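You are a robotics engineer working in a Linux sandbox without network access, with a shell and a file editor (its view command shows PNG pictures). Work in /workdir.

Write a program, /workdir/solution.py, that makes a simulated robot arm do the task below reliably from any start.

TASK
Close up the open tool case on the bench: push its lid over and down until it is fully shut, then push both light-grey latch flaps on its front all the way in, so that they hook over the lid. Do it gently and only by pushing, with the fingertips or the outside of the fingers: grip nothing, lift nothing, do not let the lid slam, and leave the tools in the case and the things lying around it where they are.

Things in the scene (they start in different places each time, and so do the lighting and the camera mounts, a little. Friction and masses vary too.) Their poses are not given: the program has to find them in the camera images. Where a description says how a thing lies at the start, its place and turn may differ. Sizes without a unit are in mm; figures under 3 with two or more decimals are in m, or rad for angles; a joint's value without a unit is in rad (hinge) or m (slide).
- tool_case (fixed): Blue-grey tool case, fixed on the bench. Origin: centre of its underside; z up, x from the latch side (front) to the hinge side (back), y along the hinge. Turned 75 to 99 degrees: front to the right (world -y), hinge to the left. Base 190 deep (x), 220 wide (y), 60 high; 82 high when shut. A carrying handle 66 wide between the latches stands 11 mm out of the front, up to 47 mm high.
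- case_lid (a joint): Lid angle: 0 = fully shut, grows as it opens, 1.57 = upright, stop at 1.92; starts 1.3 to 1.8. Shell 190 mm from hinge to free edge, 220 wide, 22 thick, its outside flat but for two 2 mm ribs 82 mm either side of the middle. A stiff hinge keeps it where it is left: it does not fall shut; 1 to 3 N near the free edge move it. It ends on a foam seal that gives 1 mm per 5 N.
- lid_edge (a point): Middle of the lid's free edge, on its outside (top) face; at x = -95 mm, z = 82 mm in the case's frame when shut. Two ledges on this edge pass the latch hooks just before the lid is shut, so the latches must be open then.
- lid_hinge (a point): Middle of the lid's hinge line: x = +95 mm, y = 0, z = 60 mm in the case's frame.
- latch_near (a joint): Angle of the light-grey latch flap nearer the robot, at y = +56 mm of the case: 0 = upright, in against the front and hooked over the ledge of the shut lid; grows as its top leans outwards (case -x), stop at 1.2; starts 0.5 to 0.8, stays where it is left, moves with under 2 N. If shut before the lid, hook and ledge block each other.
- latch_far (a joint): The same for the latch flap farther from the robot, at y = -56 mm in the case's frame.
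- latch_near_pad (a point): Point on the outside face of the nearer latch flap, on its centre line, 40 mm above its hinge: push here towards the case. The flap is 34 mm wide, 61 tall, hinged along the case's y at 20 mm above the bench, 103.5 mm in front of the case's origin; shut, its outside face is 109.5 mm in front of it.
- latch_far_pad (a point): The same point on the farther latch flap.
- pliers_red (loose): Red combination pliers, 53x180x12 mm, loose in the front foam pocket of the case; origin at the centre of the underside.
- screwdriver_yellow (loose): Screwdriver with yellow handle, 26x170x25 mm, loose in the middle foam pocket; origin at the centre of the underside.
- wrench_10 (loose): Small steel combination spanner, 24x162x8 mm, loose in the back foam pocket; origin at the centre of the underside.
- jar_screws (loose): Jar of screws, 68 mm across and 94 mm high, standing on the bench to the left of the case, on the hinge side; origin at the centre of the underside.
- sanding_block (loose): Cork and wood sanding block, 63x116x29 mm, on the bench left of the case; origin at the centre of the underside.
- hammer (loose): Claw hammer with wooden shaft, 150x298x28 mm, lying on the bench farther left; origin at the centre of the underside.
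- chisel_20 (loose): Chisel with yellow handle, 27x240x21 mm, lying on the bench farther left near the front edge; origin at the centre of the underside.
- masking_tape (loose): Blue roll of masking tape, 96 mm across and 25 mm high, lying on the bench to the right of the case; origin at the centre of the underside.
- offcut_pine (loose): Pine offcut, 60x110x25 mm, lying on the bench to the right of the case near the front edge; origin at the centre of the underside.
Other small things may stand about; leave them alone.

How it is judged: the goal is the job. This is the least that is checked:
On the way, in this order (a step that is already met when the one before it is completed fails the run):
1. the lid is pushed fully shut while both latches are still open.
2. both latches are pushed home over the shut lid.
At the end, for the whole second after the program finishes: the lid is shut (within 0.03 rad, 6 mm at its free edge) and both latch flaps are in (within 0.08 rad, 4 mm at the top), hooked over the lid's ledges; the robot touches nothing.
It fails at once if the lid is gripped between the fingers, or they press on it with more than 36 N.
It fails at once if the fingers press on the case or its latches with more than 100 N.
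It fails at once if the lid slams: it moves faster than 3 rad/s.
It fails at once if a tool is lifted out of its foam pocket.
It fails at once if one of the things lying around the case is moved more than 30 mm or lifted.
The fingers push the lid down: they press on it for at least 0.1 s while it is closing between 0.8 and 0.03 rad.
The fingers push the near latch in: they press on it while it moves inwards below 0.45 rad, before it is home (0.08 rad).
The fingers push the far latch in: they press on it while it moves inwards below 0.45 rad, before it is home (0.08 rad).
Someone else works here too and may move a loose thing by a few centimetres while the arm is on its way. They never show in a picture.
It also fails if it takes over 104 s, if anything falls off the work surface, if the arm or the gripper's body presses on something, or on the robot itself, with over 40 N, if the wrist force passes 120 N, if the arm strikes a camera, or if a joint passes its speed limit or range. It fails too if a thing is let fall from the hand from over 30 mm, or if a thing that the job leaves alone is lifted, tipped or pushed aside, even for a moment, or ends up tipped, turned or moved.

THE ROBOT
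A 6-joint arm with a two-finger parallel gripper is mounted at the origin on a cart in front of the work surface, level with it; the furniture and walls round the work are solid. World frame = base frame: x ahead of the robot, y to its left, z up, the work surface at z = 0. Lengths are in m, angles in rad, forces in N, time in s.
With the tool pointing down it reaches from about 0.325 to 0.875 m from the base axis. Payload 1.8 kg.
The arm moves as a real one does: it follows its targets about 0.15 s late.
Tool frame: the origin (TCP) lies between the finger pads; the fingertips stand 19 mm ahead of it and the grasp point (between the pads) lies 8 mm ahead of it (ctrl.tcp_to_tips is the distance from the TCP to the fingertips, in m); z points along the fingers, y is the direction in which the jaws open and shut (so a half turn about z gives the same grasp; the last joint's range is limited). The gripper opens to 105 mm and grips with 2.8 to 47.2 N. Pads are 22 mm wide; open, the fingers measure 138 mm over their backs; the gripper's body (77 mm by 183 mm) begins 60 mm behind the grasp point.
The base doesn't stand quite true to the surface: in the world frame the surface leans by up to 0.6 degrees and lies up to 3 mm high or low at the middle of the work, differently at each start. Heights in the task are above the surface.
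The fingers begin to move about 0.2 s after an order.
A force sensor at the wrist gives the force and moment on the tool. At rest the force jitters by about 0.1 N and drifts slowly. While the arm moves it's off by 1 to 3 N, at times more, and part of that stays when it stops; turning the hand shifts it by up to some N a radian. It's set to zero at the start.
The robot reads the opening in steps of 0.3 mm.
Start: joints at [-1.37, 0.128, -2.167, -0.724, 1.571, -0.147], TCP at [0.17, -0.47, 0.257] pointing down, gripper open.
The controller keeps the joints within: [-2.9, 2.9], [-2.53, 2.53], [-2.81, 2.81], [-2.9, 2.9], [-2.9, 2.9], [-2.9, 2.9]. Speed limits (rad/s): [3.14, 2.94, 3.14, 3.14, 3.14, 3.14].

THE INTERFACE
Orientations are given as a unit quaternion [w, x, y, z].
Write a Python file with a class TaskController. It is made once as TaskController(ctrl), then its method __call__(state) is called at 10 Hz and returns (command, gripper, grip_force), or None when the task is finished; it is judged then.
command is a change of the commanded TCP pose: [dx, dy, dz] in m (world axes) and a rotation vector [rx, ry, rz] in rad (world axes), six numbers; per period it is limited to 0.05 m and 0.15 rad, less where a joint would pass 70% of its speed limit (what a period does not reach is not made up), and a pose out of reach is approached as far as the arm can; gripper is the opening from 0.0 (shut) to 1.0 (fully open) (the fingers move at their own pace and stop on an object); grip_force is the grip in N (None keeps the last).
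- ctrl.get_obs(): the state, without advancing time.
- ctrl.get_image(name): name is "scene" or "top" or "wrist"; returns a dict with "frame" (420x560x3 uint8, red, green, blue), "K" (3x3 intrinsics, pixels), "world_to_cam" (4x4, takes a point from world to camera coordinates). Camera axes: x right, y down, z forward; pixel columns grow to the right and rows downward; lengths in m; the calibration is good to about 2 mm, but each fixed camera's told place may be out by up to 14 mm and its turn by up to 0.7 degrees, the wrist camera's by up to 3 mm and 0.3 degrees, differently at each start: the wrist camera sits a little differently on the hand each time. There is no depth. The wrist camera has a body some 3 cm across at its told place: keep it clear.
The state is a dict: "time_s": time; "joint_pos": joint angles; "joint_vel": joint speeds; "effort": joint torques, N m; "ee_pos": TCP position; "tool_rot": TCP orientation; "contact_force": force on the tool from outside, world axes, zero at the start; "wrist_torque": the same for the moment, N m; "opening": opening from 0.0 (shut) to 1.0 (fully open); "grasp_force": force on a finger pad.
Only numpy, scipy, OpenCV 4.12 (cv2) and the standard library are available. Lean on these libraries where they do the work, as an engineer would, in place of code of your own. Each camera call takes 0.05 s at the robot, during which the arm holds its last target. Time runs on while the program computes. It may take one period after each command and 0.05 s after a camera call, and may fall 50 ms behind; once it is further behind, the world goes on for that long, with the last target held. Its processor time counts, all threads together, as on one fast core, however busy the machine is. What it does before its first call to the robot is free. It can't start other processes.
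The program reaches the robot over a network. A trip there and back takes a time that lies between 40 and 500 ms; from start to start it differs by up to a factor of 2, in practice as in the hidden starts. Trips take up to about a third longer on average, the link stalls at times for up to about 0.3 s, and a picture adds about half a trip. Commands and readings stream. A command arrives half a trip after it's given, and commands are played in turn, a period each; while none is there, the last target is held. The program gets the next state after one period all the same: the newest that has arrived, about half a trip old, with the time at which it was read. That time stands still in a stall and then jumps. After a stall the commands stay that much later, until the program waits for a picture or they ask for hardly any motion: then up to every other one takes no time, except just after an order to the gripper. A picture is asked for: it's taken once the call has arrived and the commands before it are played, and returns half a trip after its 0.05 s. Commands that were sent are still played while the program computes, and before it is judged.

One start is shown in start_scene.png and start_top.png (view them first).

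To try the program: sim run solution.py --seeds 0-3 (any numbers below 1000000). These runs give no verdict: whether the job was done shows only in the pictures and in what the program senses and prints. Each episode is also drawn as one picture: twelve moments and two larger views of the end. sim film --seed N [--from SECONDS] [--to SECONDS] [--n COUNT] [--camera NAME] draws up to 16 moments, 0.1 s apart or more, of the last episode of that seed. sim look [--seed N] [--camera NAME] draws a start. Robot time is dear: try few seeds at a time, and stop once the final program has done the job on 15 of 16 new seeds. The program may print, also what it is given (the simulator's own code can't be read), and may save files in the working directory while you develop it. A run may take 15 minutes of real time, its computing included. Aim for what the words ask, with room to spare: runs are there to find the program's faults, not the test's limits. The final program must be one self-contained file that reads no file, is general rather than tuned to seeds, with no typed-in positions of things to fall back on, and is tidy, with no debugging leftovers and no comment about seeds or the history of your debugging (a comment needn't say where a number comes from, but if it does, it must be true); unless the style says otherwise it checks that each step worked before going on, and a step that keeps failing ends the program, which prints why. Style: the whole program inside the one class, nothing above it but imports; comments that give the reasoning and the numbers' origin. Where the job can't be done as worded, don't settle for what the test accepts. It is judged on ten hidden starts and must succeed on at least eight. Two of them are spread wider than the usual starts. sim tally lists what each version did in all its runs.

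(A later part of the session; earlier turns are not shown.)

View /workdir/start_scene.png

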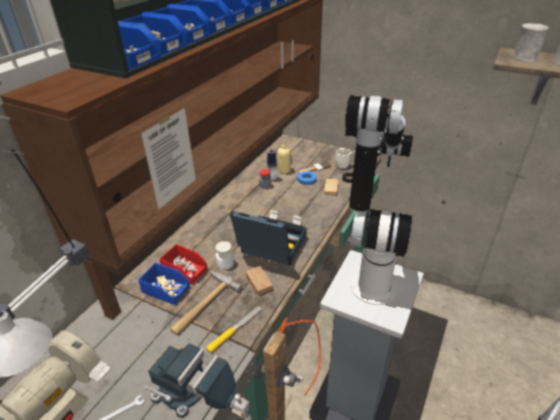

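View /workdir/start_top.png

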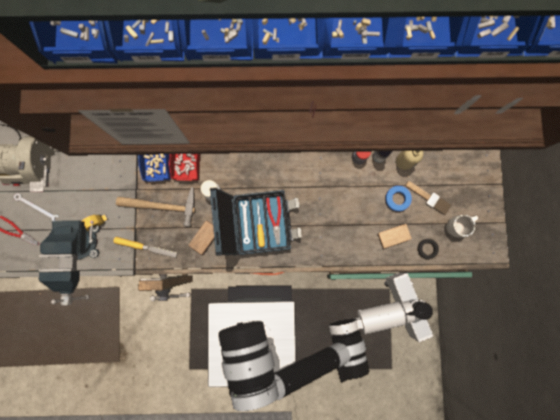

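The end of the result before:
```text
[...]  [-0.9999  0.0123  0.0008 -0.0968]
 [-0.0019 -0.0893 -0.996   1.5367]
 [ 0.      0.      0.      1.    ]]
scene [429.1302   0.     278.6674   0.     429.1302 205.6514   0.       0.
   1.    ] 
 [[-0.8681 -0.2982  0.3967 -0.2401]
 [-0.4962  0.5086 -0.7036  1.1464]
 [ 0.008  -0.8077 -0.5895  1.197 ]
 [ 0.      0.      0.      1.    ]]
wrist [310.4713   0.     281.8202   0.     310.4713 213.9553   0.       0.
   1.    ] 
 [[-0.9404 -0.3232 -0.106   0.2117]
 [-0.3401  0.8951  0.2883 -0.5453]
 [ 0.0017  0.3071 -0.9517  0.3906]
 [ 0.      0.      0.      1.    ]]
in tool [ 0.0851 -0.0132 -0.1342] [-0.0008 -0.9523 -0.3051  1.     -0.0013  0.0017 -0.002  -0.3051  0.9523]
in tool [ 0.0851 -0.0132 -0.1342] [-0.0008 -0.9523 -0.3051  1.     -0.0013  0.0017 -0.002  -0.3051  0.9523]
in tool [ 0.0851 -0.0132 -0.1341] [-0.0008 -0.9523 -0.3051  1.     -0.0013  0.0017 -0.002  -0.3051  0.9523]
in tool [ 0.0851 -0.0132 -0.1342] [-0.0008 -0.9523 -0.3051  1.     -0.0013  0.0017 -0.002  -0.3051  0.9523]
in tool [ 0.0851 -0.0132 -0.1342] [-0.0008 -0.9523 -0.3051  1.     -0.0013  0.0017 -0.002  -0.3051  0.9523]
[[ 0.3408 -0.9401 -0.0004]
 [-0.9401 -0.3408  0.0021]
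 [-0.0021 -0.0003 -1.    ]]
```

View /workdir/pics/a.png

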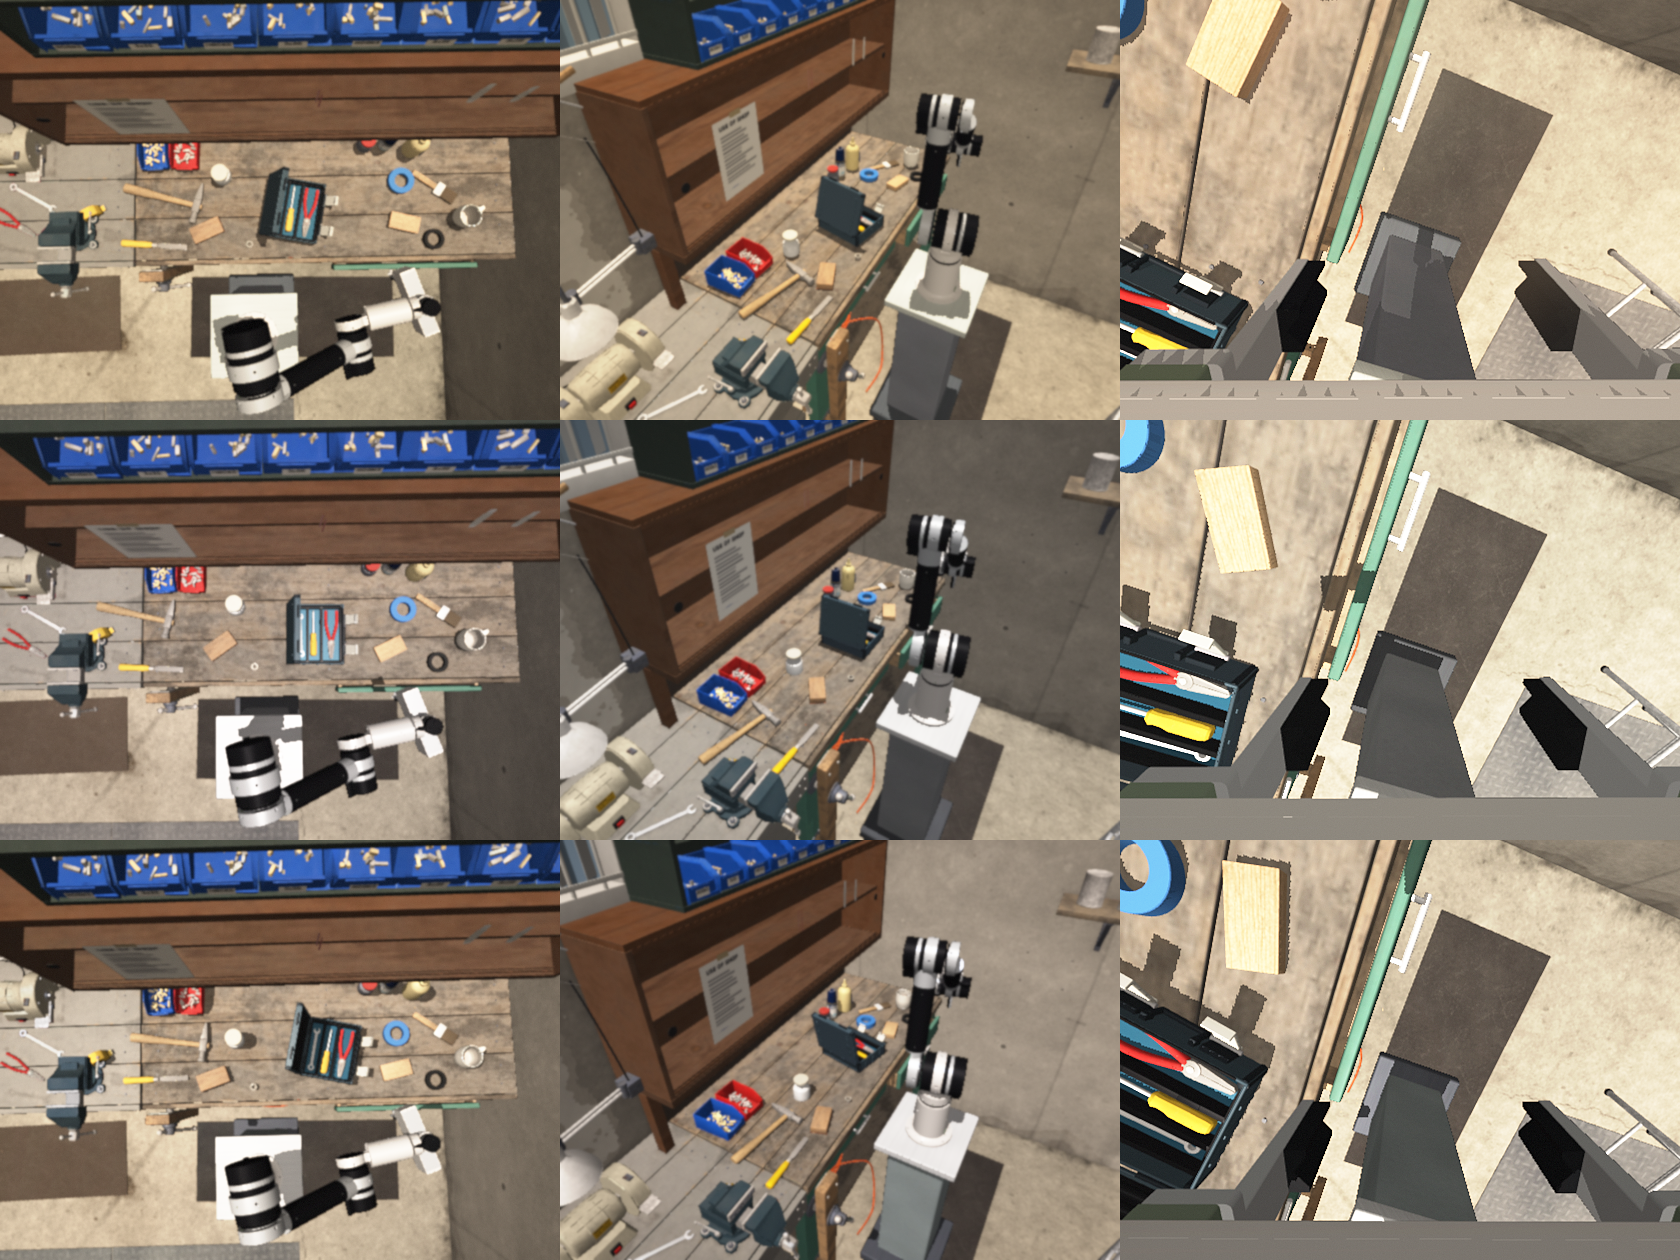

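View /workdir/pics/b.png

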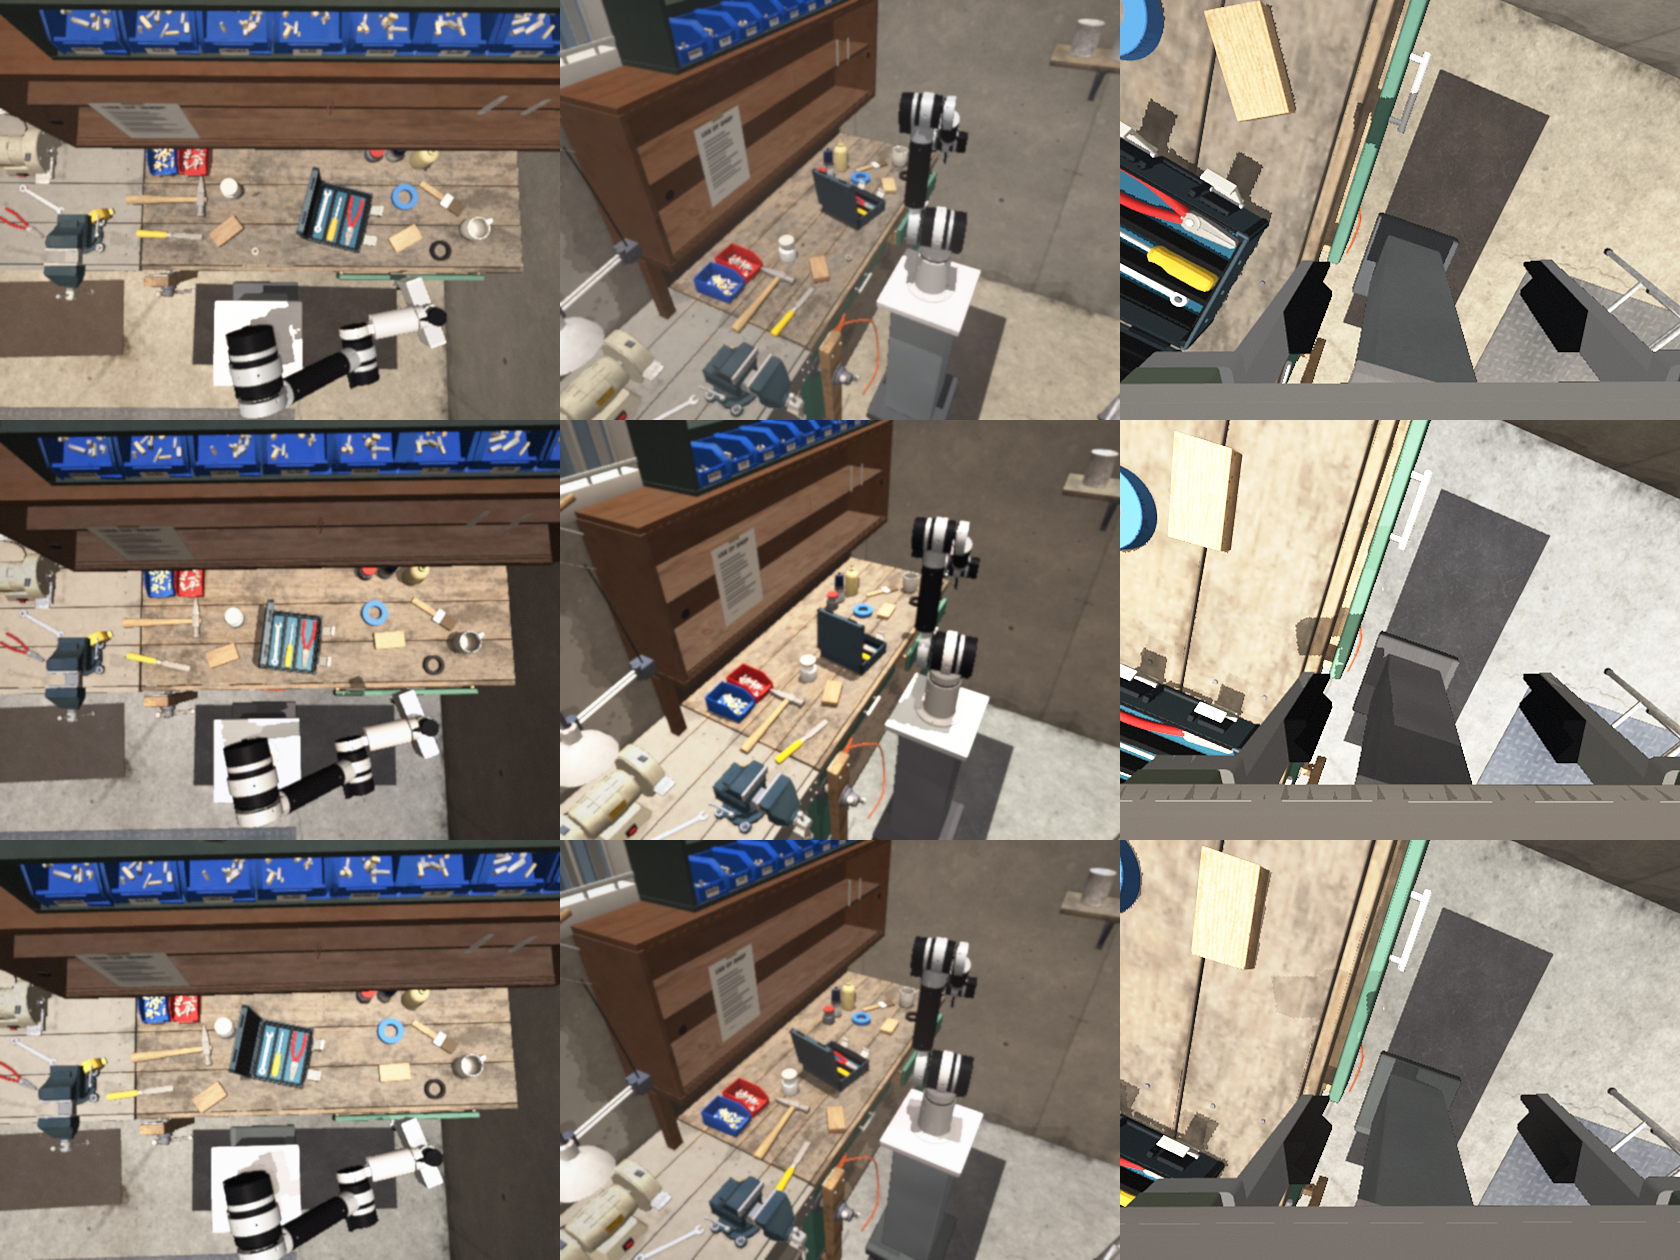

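```bash
cd /workdir; cat > dev/v1.py <<'E'
import pickle,numpy as np,cv2
np.set_printoptions(precision=3,suppress=True)
D=[pickle.load(open(f'data/p0_{i}.pkl','rb')) for i in range(6)]
def P(im): return im['K']@im['world_to_cam'][:3]
def tri(d,a,b):
    X=cv2.triangulatePoints(P(d['top']),P(d['scene']),np.float64(a).reshape(2,1),np.float64(b).reshape(2,1));return (X[:3]/X[3]).ravel()
def plane(im,uv,z):
    T=np.linalg.inv(im['world_to_cam']);r=T[:3,:3]@np.linalg.solve(im['K'],[*uv,1]);return T[:3,3]+r*(z-T[2,3])/r[2]
d=D[0]
print('shelf lower left',tri(d,(66,141),(124,258)),'paper',tri(d,(75,100),(152,118)),tri(d,(183,134),(202,180)))
print('bench',plane(d['top'],(300,263),0),plane(d['top'],(300,143),0))
rows=[]
for d in D:
    f=d['top']['frame'][130:290,190:430].astype(np.float32)
    c=(f[...,0]-f[...,2])/(f.sum(2)+30)
    rows.append(cv2.hconcat([f[...,::-1].astype(np.uint8),cv2.applyColorMap(np.clip(128+c*600,0,255).astype(np.uint8),cv2.COLORMAP_JET)]))
cv2.imwrite('pics/a.png',cv2.resize(cv2.hconcat([cv2.vconcat(rows[:3]),cv2.vconcat(rows[3:])]),None,fx=2,fy=2))
rows=[]
for d in D:
    f=d['wrist']['frame'][100:400,:200].astype(np.float32)
    c=(f[...,0]-f[...,2])/(f.sum(2)+30)
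    rows.append(cv2.vconcat([f[...,::-1].astype(np.uint8),cv2.applyColorMap(np.clip(128+c*600,0,255).astype(np.uint8),cv2.COLORMAP_JET)]))
cv2.imwrite('pics/b.png',cv2.resize(cv2.hconcat(rows),None,fx=1.6,fy=1.6))
E
python3 dev/v1.py
```

View /workdir/pics/a.png

View /workdir/pics/b.png

```text
shelf lower left [0.651 0.562 0.298] paper [0.646 0.351 0.666] [0.642 0.189 0.367]
bench [ 0.249 -0.155  0.   ] [ 0.699 -0.165  0.   ]
```

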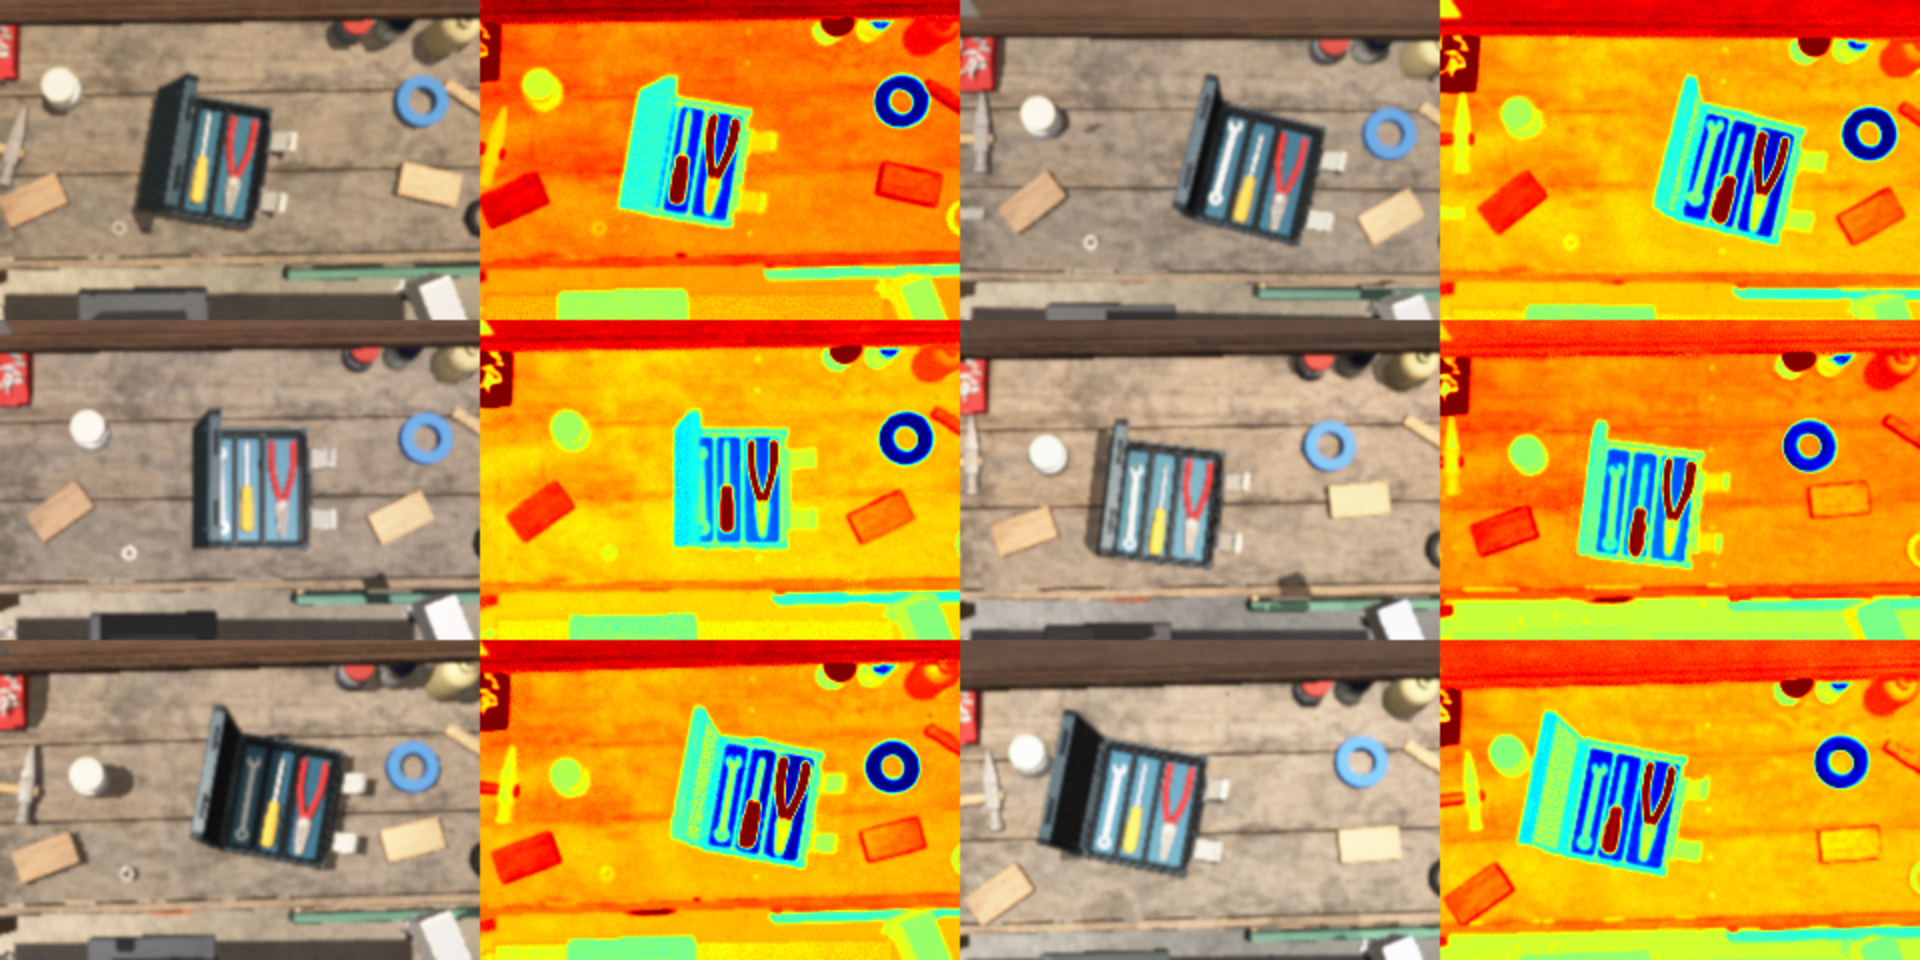

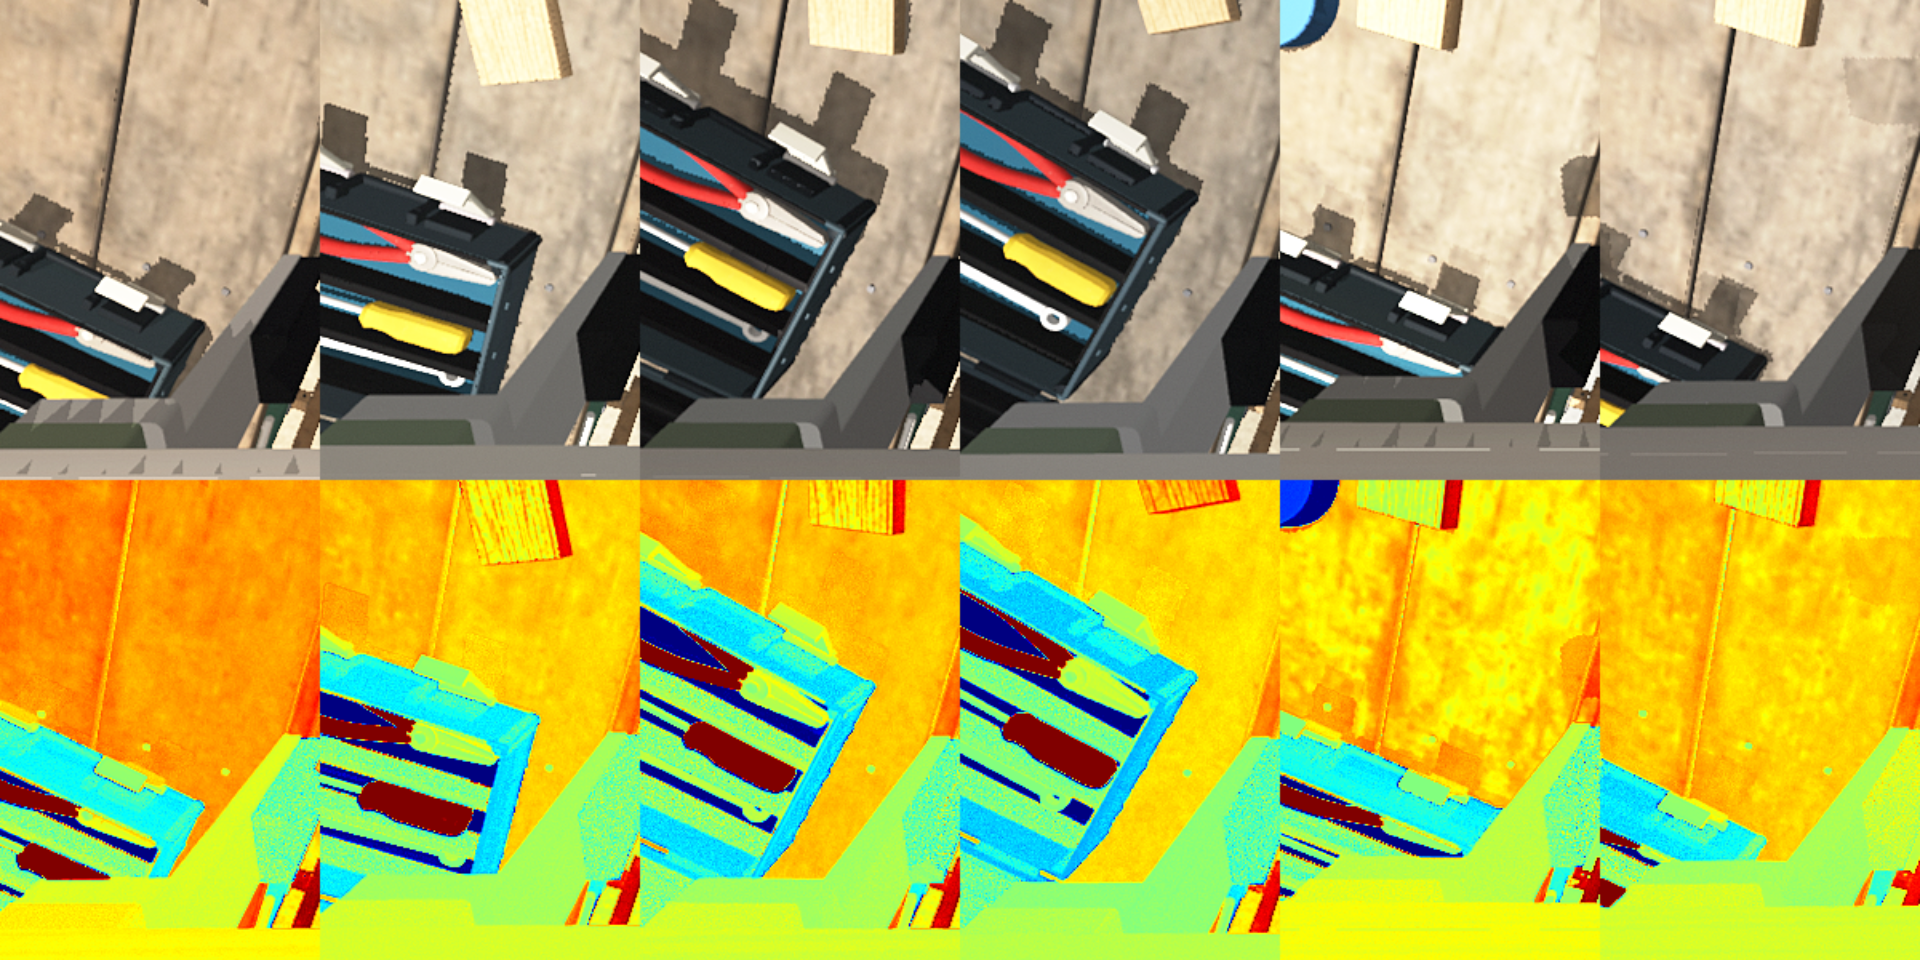

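```bash
cd /workdir; cat > dev/v2.py <<'E'
import pickle,numpy as np,cv2,time,itertools
from scipy.optimize import least_squares
from scipy.spatial.transform import Rotation as R
from scipy import ndimage
np.set_printoptions(precision=3,suppress=True)
D=[pickle.load(open(f'data/p0_{i}.pkl','rb')) for i in range(6)]
def plane(im,uv,z):
    T=np.linalg.inv(im['world_to_cam']);r=T[:3,:3]@np.linalg.solve(im['K'],[*uv,1]);return T[:3,3]+r*(z-T[2,3])/r[2]
def proj(im,X):
    p=(X@im['world_to_cam'][:3,:3].T+im['world_to_cam'][:3,3])@im['K'].T;return p[:,:2]/p[:,2:]
def box(a,b): return np.array(list(itertools.product(*zip(a,b))))
def boxes(p):
    base=box((-.095,-.11,0),(.095,.11,.06))
    lid=R.from_rotvec([0,p[3],0]).apply(box((-.19,-.11,0),(0,.11,.022)))+[.095,0,.06]
    return [R.from_rotvec([0,0,p[2]]).apply(b)+[p[0],p[1],0] for b in(base,lid)]
def sd(im,b,pts):
    uv=proj(im,b);h=uv[cv2.convexHull(uv.astype(np.float32),returnPoints=False).ravel()]
    e=np.roll(h,-1,0)-h;n=np.c_[e[:,1],-e[:,0]]/np.linalg.norm(e,axis=1)[:,None]
    return (pts@n.T-(n*h).sum(1)).max(1)
out=[]
for d in D:
    im=d['top'];t=time.time()
    f=cv2.GaussianBlur(im['frame'].astype(np.float32),(0,0),.7)
    c=(f[...,0]-f[...,2])/(f.sum(2)+30)
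    roi=np.zeros(c.shape,np.uint8);cv2.fillConvexPoly(roi,proj(im,np.array([[.25,-.55,0],[.25,.4,0],[.68,.4,0],[.68,-.55,0]])).astype(np.int32),1)
    wood=np.median(c[roi>0]);wb=np.median(f.sum(2)[roi>0])
    m=(((c<wood-.05)&(f.sum(2)<.65*wb))|(c<wood-.15))&(roi>0)
    m=ndimage.binary_fill_holes(cv2.morphologyEx(m.astype(np.uint8),cv2.MORPH_CLOSE,np.ones((3,3))))
    m=cv2.morphologyEx(m.astype(np.uint8),cv2.MORPH_OPEN,np.ones((3,3)))
    cn=max(cv2.findContours(m,cv2.RETR_EXTERNAL,cv2.CHAIN_APPROX_NONE)[0],key=cv2.contourArea)[:,0].astype(float)
    c0=plane(im,cn.mean(0),.06)
    r=min((least_squares(lambda p:np.min([sd(im,b,cn) for b in boxes(p)],0)+.5,[c0[0],c0[1],1.52,a],loss='soft_l1',x_scale=[.01,.01,.1,.1]) for a in(1.3,1.57,1.8)),key=lambda r:r.cost)
    print(r.x,np.degrees(r.x[2]),np.median(abs(r.fun)),wood,wb,time.time()-t)
    v=cv2.resize(im['frame'][...,::-1],None,fx=4,fy=4,interpolation=cv2.INTER_CUBIC)
    for b in boxes(r.x): cv2.polylines(v,[cv2.convexHull((proj(im,b)*4+1.5).astype(np.int32))],True,(0,255,0))
    for p in cn: cv2.circle(v,(int(p[0]*4+1.5),int(p[1]*4+1.5)),1,(0,0,255))
    out.append(v[520:1100,880:1560])
cv2.imwrite('pics/a.png',cv2.vconcat([cv2.hconcat(out[:3]),cv2.hconcat(out[3:])]))
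def P(im): return im['K']@im['world_to_cam'][:3]
def tri(d,a,b):
    X=cv2.triangulatePoints(P(d['top']),P(d['scene']),np.float64(a).reshape(2,1),np.float64(b).reshape(2,1));return (X[:3]/X[3]).ravel()
print('red cap',tri(D[3],(376,155),(268,164)),'yellow',tri(D[3],(432,154),(280,143)))
E
python3 dev/v2.py
```

View /workdir/pics/a.png

```text
[ 0.442 -0.14   1.375  7.653] 78.77584436091574 0.33807907303338425 0.1061493 425.66086 0.30178165435791016
[ 0.447 -0.248  1.531  1.633] 87.73159451509149 1.933765603302092 0.07565941 443.47266 0.2843618392944336
[ 0.47  -0.278  1.361  1.678] 77.99057414703132 0.5933538795889888 0.08746316 453.6858 0.27026867866516113
[ 0.464 -0.295  1.319  1.638] 75.55926382488822 0.7234514853606413 0.080996886 436.7312 0.22361540794372559
[ 0.43  -0.145  1.425  1.525] 81.62890322315039 0.9248634717420572 0.099046335 501.42932 0.3676478862762451
[ 0.471 -0.107  1.342  1.731] 76.9072753605404 1.0020699340743136 0.07911766 525.9463 0.18374919891357422
red cap [ 0.657 -0.426  0.113] yellow [ 0.669 -0.611  0.132]
```

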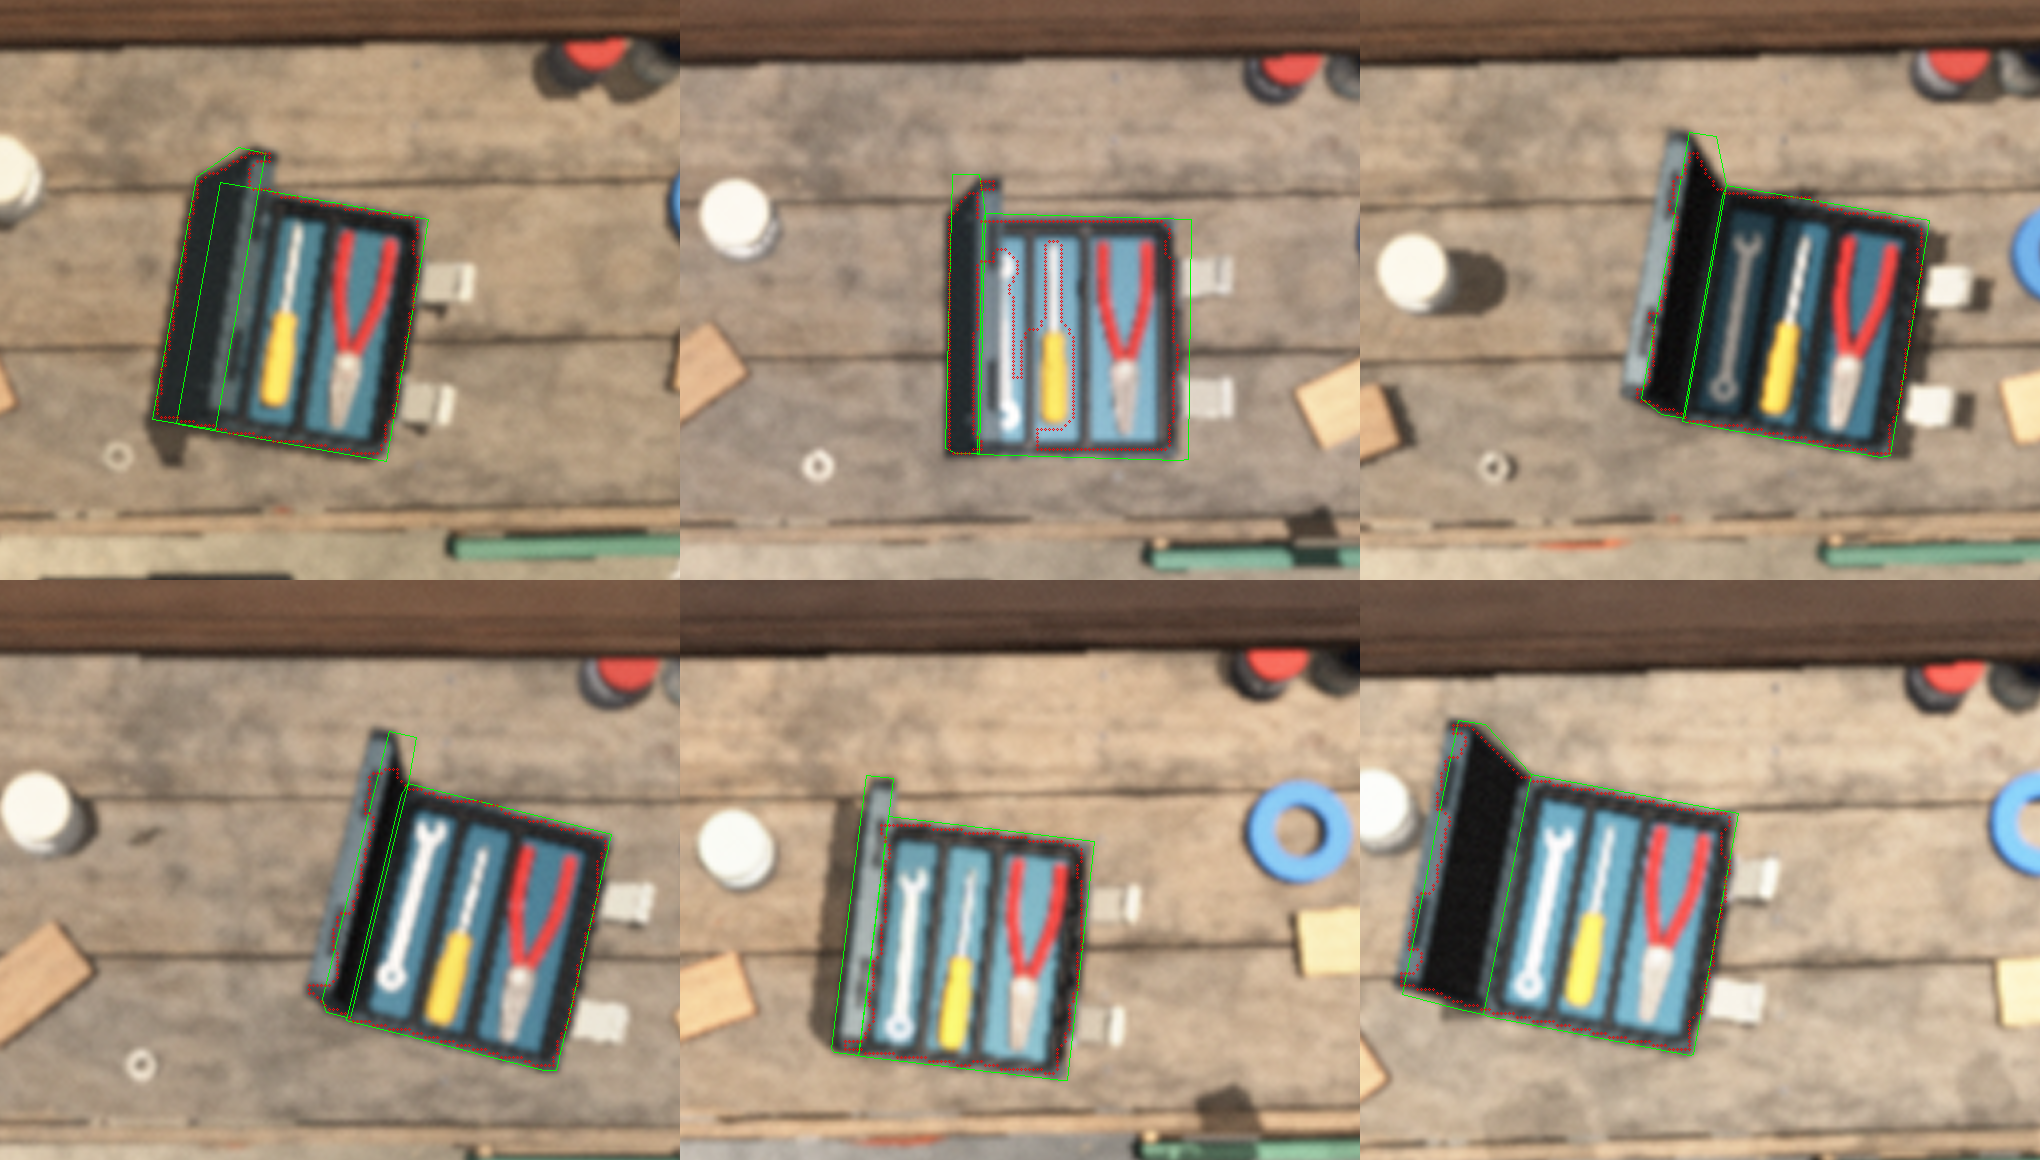

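```bash
cd /workdir; cat > dev/probe1.py <<'E'
import numpy as np, pickle, os, cv2, itertools
from scipy.spatial.transform import Rotation as R
from scipy import ndimage
def plane(im,uv,z):
    T=np.linalg.inv(im['world_to_cam']);r=T[:3,:3]@np.linalg.solve(im['K'],[*uv,1]);return T[:3,3]+r*(z-T[2,3])/r[2]
def proj(im,X):
    p=(X@im['world_to_cam'][:3,:3].T+im['world_to_cam'][:3,3])@im['K'].T;return p[:,:2]/p[:,2:]
class TaskController:
    def __init__(s, ctrl):
        s.c=ctrl; s.g=None; s.log=[]; s.ims=[]; s.grip=1.
    def __call__(s, st):
        s.st=st
        if s.g is None:
            s.p=st['ee_pos'].copy(); s.r=R.from_quat(st['tool_rot'],scalar_first=True); s.g=s.run()
        c=next(s.g,None)
        s.log.append((st,s.p.copy(),s.r.as_quat()))
        if c is None:
            i=0
            while os.path.exists(f'/workdir/data/p1_{i}.pkl'): i+=1
            pickle.dump((s.log,s.ims),open(f'/workdir/data/p1_{i}.pkl','wb'));return None
        return c,s.grip,10.
    def move(s,p,r,v=.15):
        p0,r0=s.p,s.r; w=(r*r0.inv()).as_rotvec()
        n=int(max(np.linalg.norm(p-p0)/v,np.linalg.norm(w)/.6,.5)*15)
        for i in range(1,n+1):
            u=i/n;u=u*u*(3-2*u);q=p0+u*(p-p0);rr=R.from_rotvec(u*w)*r0
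            c=np.r_[q-s.p,(rr*s.r.inv()).as_rotvec()];s.p,s.r=q,rr;yield c
    def wait(s,n):
        for _ in range(n): yield np.zeros(6)
    def img(s,n):
        im=s.c.get_image(n);s.ims.append((n,im,s.c.get_obs()));return im
    def run(s):
        im=s.img('top');s.img('scene')
        f=cv2.GaussianBlur(im['frame'].astype(np.float32),(0,0),.7)
        c=(f[...,0]-f[...,2])/(f.sum(2)+30)
        roi=np.zeros(c.shape,np.uint8);cv2.fillConvexPoly(roi,proj(im,np.array([[.25,-.55,0],[.25,.4,0],[.68,.4,0],[.68,-.55,0]])).astype(np.int32),1)
        wood=np.median(c[roi>0]);m=((c<wood-.07)&(roi>0)).astype(np.uint8)
        cn=max(cv2.findContours(m,cv2.RETR_EXTERNAL,cv2.CHAIN_APPROX_NONE)[0],key=cv2.contourArea)[:,0].astype(float)
        c0=plane(im,cn.mean(0),.06);c0[2]=0;c0[1]-=.015;print(c0)
        Rc=R.from_rotvec([0,0,1.5]);down=R.from_rotvec([0,np.pi,0])
        yield from s.move(s.p+[0.05,0,.07],s.r)
        yield from s.move(c0+Rc.apply([-.1,0,.30]),Rc*R.from_rotvec([0,-.3,0])*down)
        yield from s.wait(6);s.img('wrist')
        yield from s.move(c0+Rc.apply([-.02,0,.33]),Rc*down)
        yield from s.wait(6);s.img('wrist');s.grip=0.
        yield from s.wait(15);s.img('wrist');s.img('scene')
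E
sim run dev/probe1.py --seeds 3-5
python3 - <<'E'
import pickle,cv2,numpy as np
np.set_printoptions(precision=4,suppress=True,linewidth=200)
rows=[]
for i in range(3):
    log,ims=pickle.load(open(f'data/p1_{i}.pkl','rb'))
    rows.append(cv2.hconcat([im['frame'][...,::-1] for n,im,o in ims if n=='wrist']))
cv2.imwrite('pics/a.png',cv2.vconcat(rows))
for st,p,q in log[::2]: print(round(st['time_s'],2),st['ee_pos'],(p-st['ee_pos'])*1000,st['contact_force'].round(1),st['wrist_torque'].round(2),round(st['opening'],2),round(st['grasp_force'],1))
print(st['joint_pos'])
E
```

View /workdir/pics/a.png

```text
seed 3: ran (10.89 s)
  peaks (forces smoothed over 0.04 s; joint_speed as a share of its limit): {'wrist_N': 0.89, 'joint_speed': 0.17}
  printed:
    [ 0.45204277 -0.26461671  0.        ]
seed 4: ran (12.67 s)
  peaks (forces smoothed over 0.04 s; joint_speed as a share of its limit): {'wrist_N': 0.89, 'joint_speed': 0.15}
  printed:
    [ 0.48523848 -0.08209888  0.        ]
seed 5: ran (10.8 s)
  peaks (forces smoothed over 0.04 s; joint_speed as a share of its limit): {'wrist_N': 0.88, 'joint_speed': 0.15}
  printed:
    [ 0.43730395 -0.16708797  0.        ]
seed 3 drawn, picture: /workdir/pics/film_9_3.png
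seed 4 drawn, picture: /workdir/pics/film_9_4.png
seed 5 drawn, picture: /workdir/pics/film_9_5.png
3 run
0.0 [ 0.1703 -0.4695  0.2566] [2.1484 0.     3.0078] [0. 0. 0.] [ 0.   -0.    0.01] 1.0 0.0
1.12 [ 0.1703 -0.4695  0.2566] [15.8209  0.0014 22.1455] [ 0.1  0.2 -0.1] [-0. -0.  0.] 1.0 0.0
1.33 [ 0.1703 -0.4695  0.2566] [34.181  -0.002  47.8523] [-0.1 -0.1  0.2] [-0.01  0.01 -0.  ] 1.0 0.0
1.53 [ 0.1726 -0.469   0.2591] [45.5953 -0.5377 64.4291] [-0.4 -0.2 -1.1] [ 0.01  0.03 -0.01] 1.0 0.0
1.73 [ 0.1869 -0.4702  0.2807] [33.896   1.2128 45.8099] [ 0.5 -0.5 -0.5] [ 0.   -0.   -0.01] 1.0 0.0
1.93 [ 0.2054 -0.4704  0.3069] [19.5043  5.9928 19.2008] [ 0.9 -0.7  0.2] [-0.   -0.02 -0.  ] 1.0 0.0
2.12 [ 0.2168 -0.4704  0.3229] [15.7068 14.5078  2.4369] [0.1 0.2 0.3] [ 0.01 -0.03 -0.01] 1.0 0.0
2.33 [ 0.2209 -0.4688  0.3262] [22.473  24.9568 -1.998 ] [-0.1  0.3  0.1] [ 0.    0.01 -0.01] 1.0 0.0
2.52 [ 0.2255 -0.4647  0.3272] [31.3301 35.8874 -4.3809] [-0.1  0.3  0. ] [ 0.01 -0.01 -0.01] 1.0 0.0
2.73 [ 0.2348 -0.4568  0.3292] [37.8473 45.6465 -7.9916] [0.3 0.3 0.3] [ 0.01 -0.   -0.  ] 1.0 0.0
2.93 [ 0.2459 -0.4433  0.3267] [44.3288 51.7655 -7.3347] [-0.2  0.7  0.2] [-0.    0.   -0.01] 1.0 0.0
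3.12 [ 0.2589 -0.4278  0.3242] [50.2314 57.3924 -6.7872] [0.1 0.9 0.3] [-0.02 -0.01  0.01] 1.0 0.0
3.33 [ 0.2755 -0.4093  0.3225] [53.4568 60.952  -7.1172] [ 0.7 -0.1 -0. ] [-0.05 -0.02 -0.01] 1.0 0.0
3.53 [ 0.2932 -0.3895  0.3207] [56.0105 63.8042 -7.4281] [0.2 0.6 0.2] [-0.05 -0.01 -0.01] 1.0 0.0
3.73 [ 0.3114 -0.3692  0.3189] [58.0799 66.111  -7.6856] [ 0.7 -0.   1. ] [-0.05  0.    0.01] 1.0 0.0
3.92 [ 0.3311 -0.3468  0.3165] [58.2156 65.8545 -7.3521] [-0.   0.1 -0.2] [-0.09 -0.01  0.  ] 1.0 0.0
4.13 [ 0.3515 -0.3223  0.314 ] [56.7697 62.4483 -6.7667] [ 0.2 -0.3 -0.7] [-0.11  0.   -0.01] 1.0 0.0
4.33 [ 0.3704 -0.2982  0.3125] [55.4754 57.9772 -7.1124] [ 0.2  0.7 -0.6] [-0.11 -0.01  0.  ] 1.0 0.0
4.53 [ 0.3892 -0.2755  0.3099] [52.4136 52.8562 -6.1075] [ 0.4  0.7 -0.6] [-0.12 -0.   -0.01] 1.0 0.0
4.72 [ 0.4071 -0.2555  0.308 ] [48.0839 47.9917 -5.6121] [ 0.5  0.3 -0.1] [-0.13  0.01  0.  ] 1.0 0.0
4.93 [ 0.4246 -0.2351  0.3058] [41.3251 39.6201 -4.5383] [-0.5  0.6  0.2] [-0.15  0.01 -0.01] 1.0 0.0
5.12 [ 0.4386 -0.2179  0.3035] [35.0025 30.9815 -3.0477] [ 0.   1.  -0.9] [-0.15  0.01 -0.01] 1.0 0.0
5.33 [ 0.454  -0.2051  0.3027] [23.5966 22.6558 -2.6601] [-0.1  0.6 -0.1] [-0.16 -0.    0.01] 1.0 0.0
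5.53 [ 0.4663 -0.1942  0.3014] [11.8464 12.3335 -1.3985] [ 0.2  0.5 -0.7] [-0.18  0.   -0.  ] 1.0 0.0
5.73 [ 0.474  -0.1866  0.3011] [ 4.2057  4.7678 -1.0531] [ 0.3  0.4 -0. ] [-0.17  0.02  0.  ] 1.0 0.0
5.92 [ 0.4775 -0.183   0.3008] [ 0.6537  1.1161 -0.8152] [-0.1  0.4 -0.3] [-0.18  0.02  0.  ] 1.0 0.0
6.12 [ 0.4782 -0.1824  0.3009] [0.2188 3.9877 0.359 ] [ 0.   0.5 -0.5] [-0.17  0.01  0.  ] 1.0 0.0
6.88 [ 0.4782 -0.1824  0.301 ] [ 1.7116 25.8285  8.5021] [ 0.1  0.3 -0.3] [-0.19  0.02  0.  ] 1.0 0.0
7.08 [ 0.4782 -0.1824  0.301 ] [ 3.787  55.1286 19.5154] [-0.   0.1 -0.1] [-0.2   0.03 -0.  ] 1.0 0.0
7.28 [ 0.482  -0.1778  0.3033] [ 1.549  72.3412 25.3667] [ 0.4 -0.4  0.1] [-0.24 -0.02 -0.01] 1.0 0.0
7.47 [ 0.483  -0.1543  0.3117] [ 0.8637 52.294  18.278 ] [-0.   0.7  0.4] [-0.14  0.01  0.  ] 1.0 0.0
7.68 [ 0.4852 -0.1244  0.3237] [-1.3574 22.3705  6.2543] [0.4 0.9 0.4] [-0.01  0.01  0.  ] 1.0 0.0
7.88 [ 0.4862 -0.1053  0.3306] [-2.3719  3.2646 -0.6048] [1.5 1.3 0.3] [ 0.08 -0.01 -0.02] 1.0 0.0
8.07 [ 0.4848 -0.1026  0.3308] [-1.0026  0.5982 -0.815 ] [ 0.1  0.8 -0.3] [ 0.02 -0.01 -0.01] 1.0 0.0
8.82 [ 0.4839 -0.1027  0.3309] [-0.1113  0.6044 -0.9135] [ 0.3  1.  -0.2] [ 0.03 -0.   -0.01] 1.0 0.0
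9.03 [ 0.4839 -0.1027  0.3309] [-0.1023  0.6072 -0.9142] [ 0.1  1.2 -0.2] [ 0.03 -0.   -0.01] 1.0 0.0
9.22 [ 0.4839 -0.1027  0.3309] [-0.0959  0.6074 -0.9124] [ 0.5  1.1 -0.1] [ 0.04 -0.01 -0.01] 0.94 0.0
9.43 [ 0.4839 -0.1027  0.3309] [-0.0979  0.6055 -0.919 ] [0.4 1.1 0. ] [ 0.03 -0.01 -0.01] 0.58 0.0
9.62 [ 0.4839 -0.1026  0.3309] [-0.0969  0.6008 -0.9154] [0.3 1.1 0. ] [ 0.02 -0.01 -0.01] 0.22 0.0
9.82 [ 0.4839 -0.1027  0.3309] [-0.097   0.602  -0.9145] [ 0.4  0.8 -0.1] [ 0.04 -0.   -0.01] 0.01 0.0
10.03 [ 0.4839 -0.1027  0.3309] [-0.0987  0.6038 -0.9161] [0.2 1.  0.1] [ 0.03  0.   -0.01] 0.01 0.0
[-0.3565 -0.0057 -2.0367 -0.4605  1.5687  1.2853]
```

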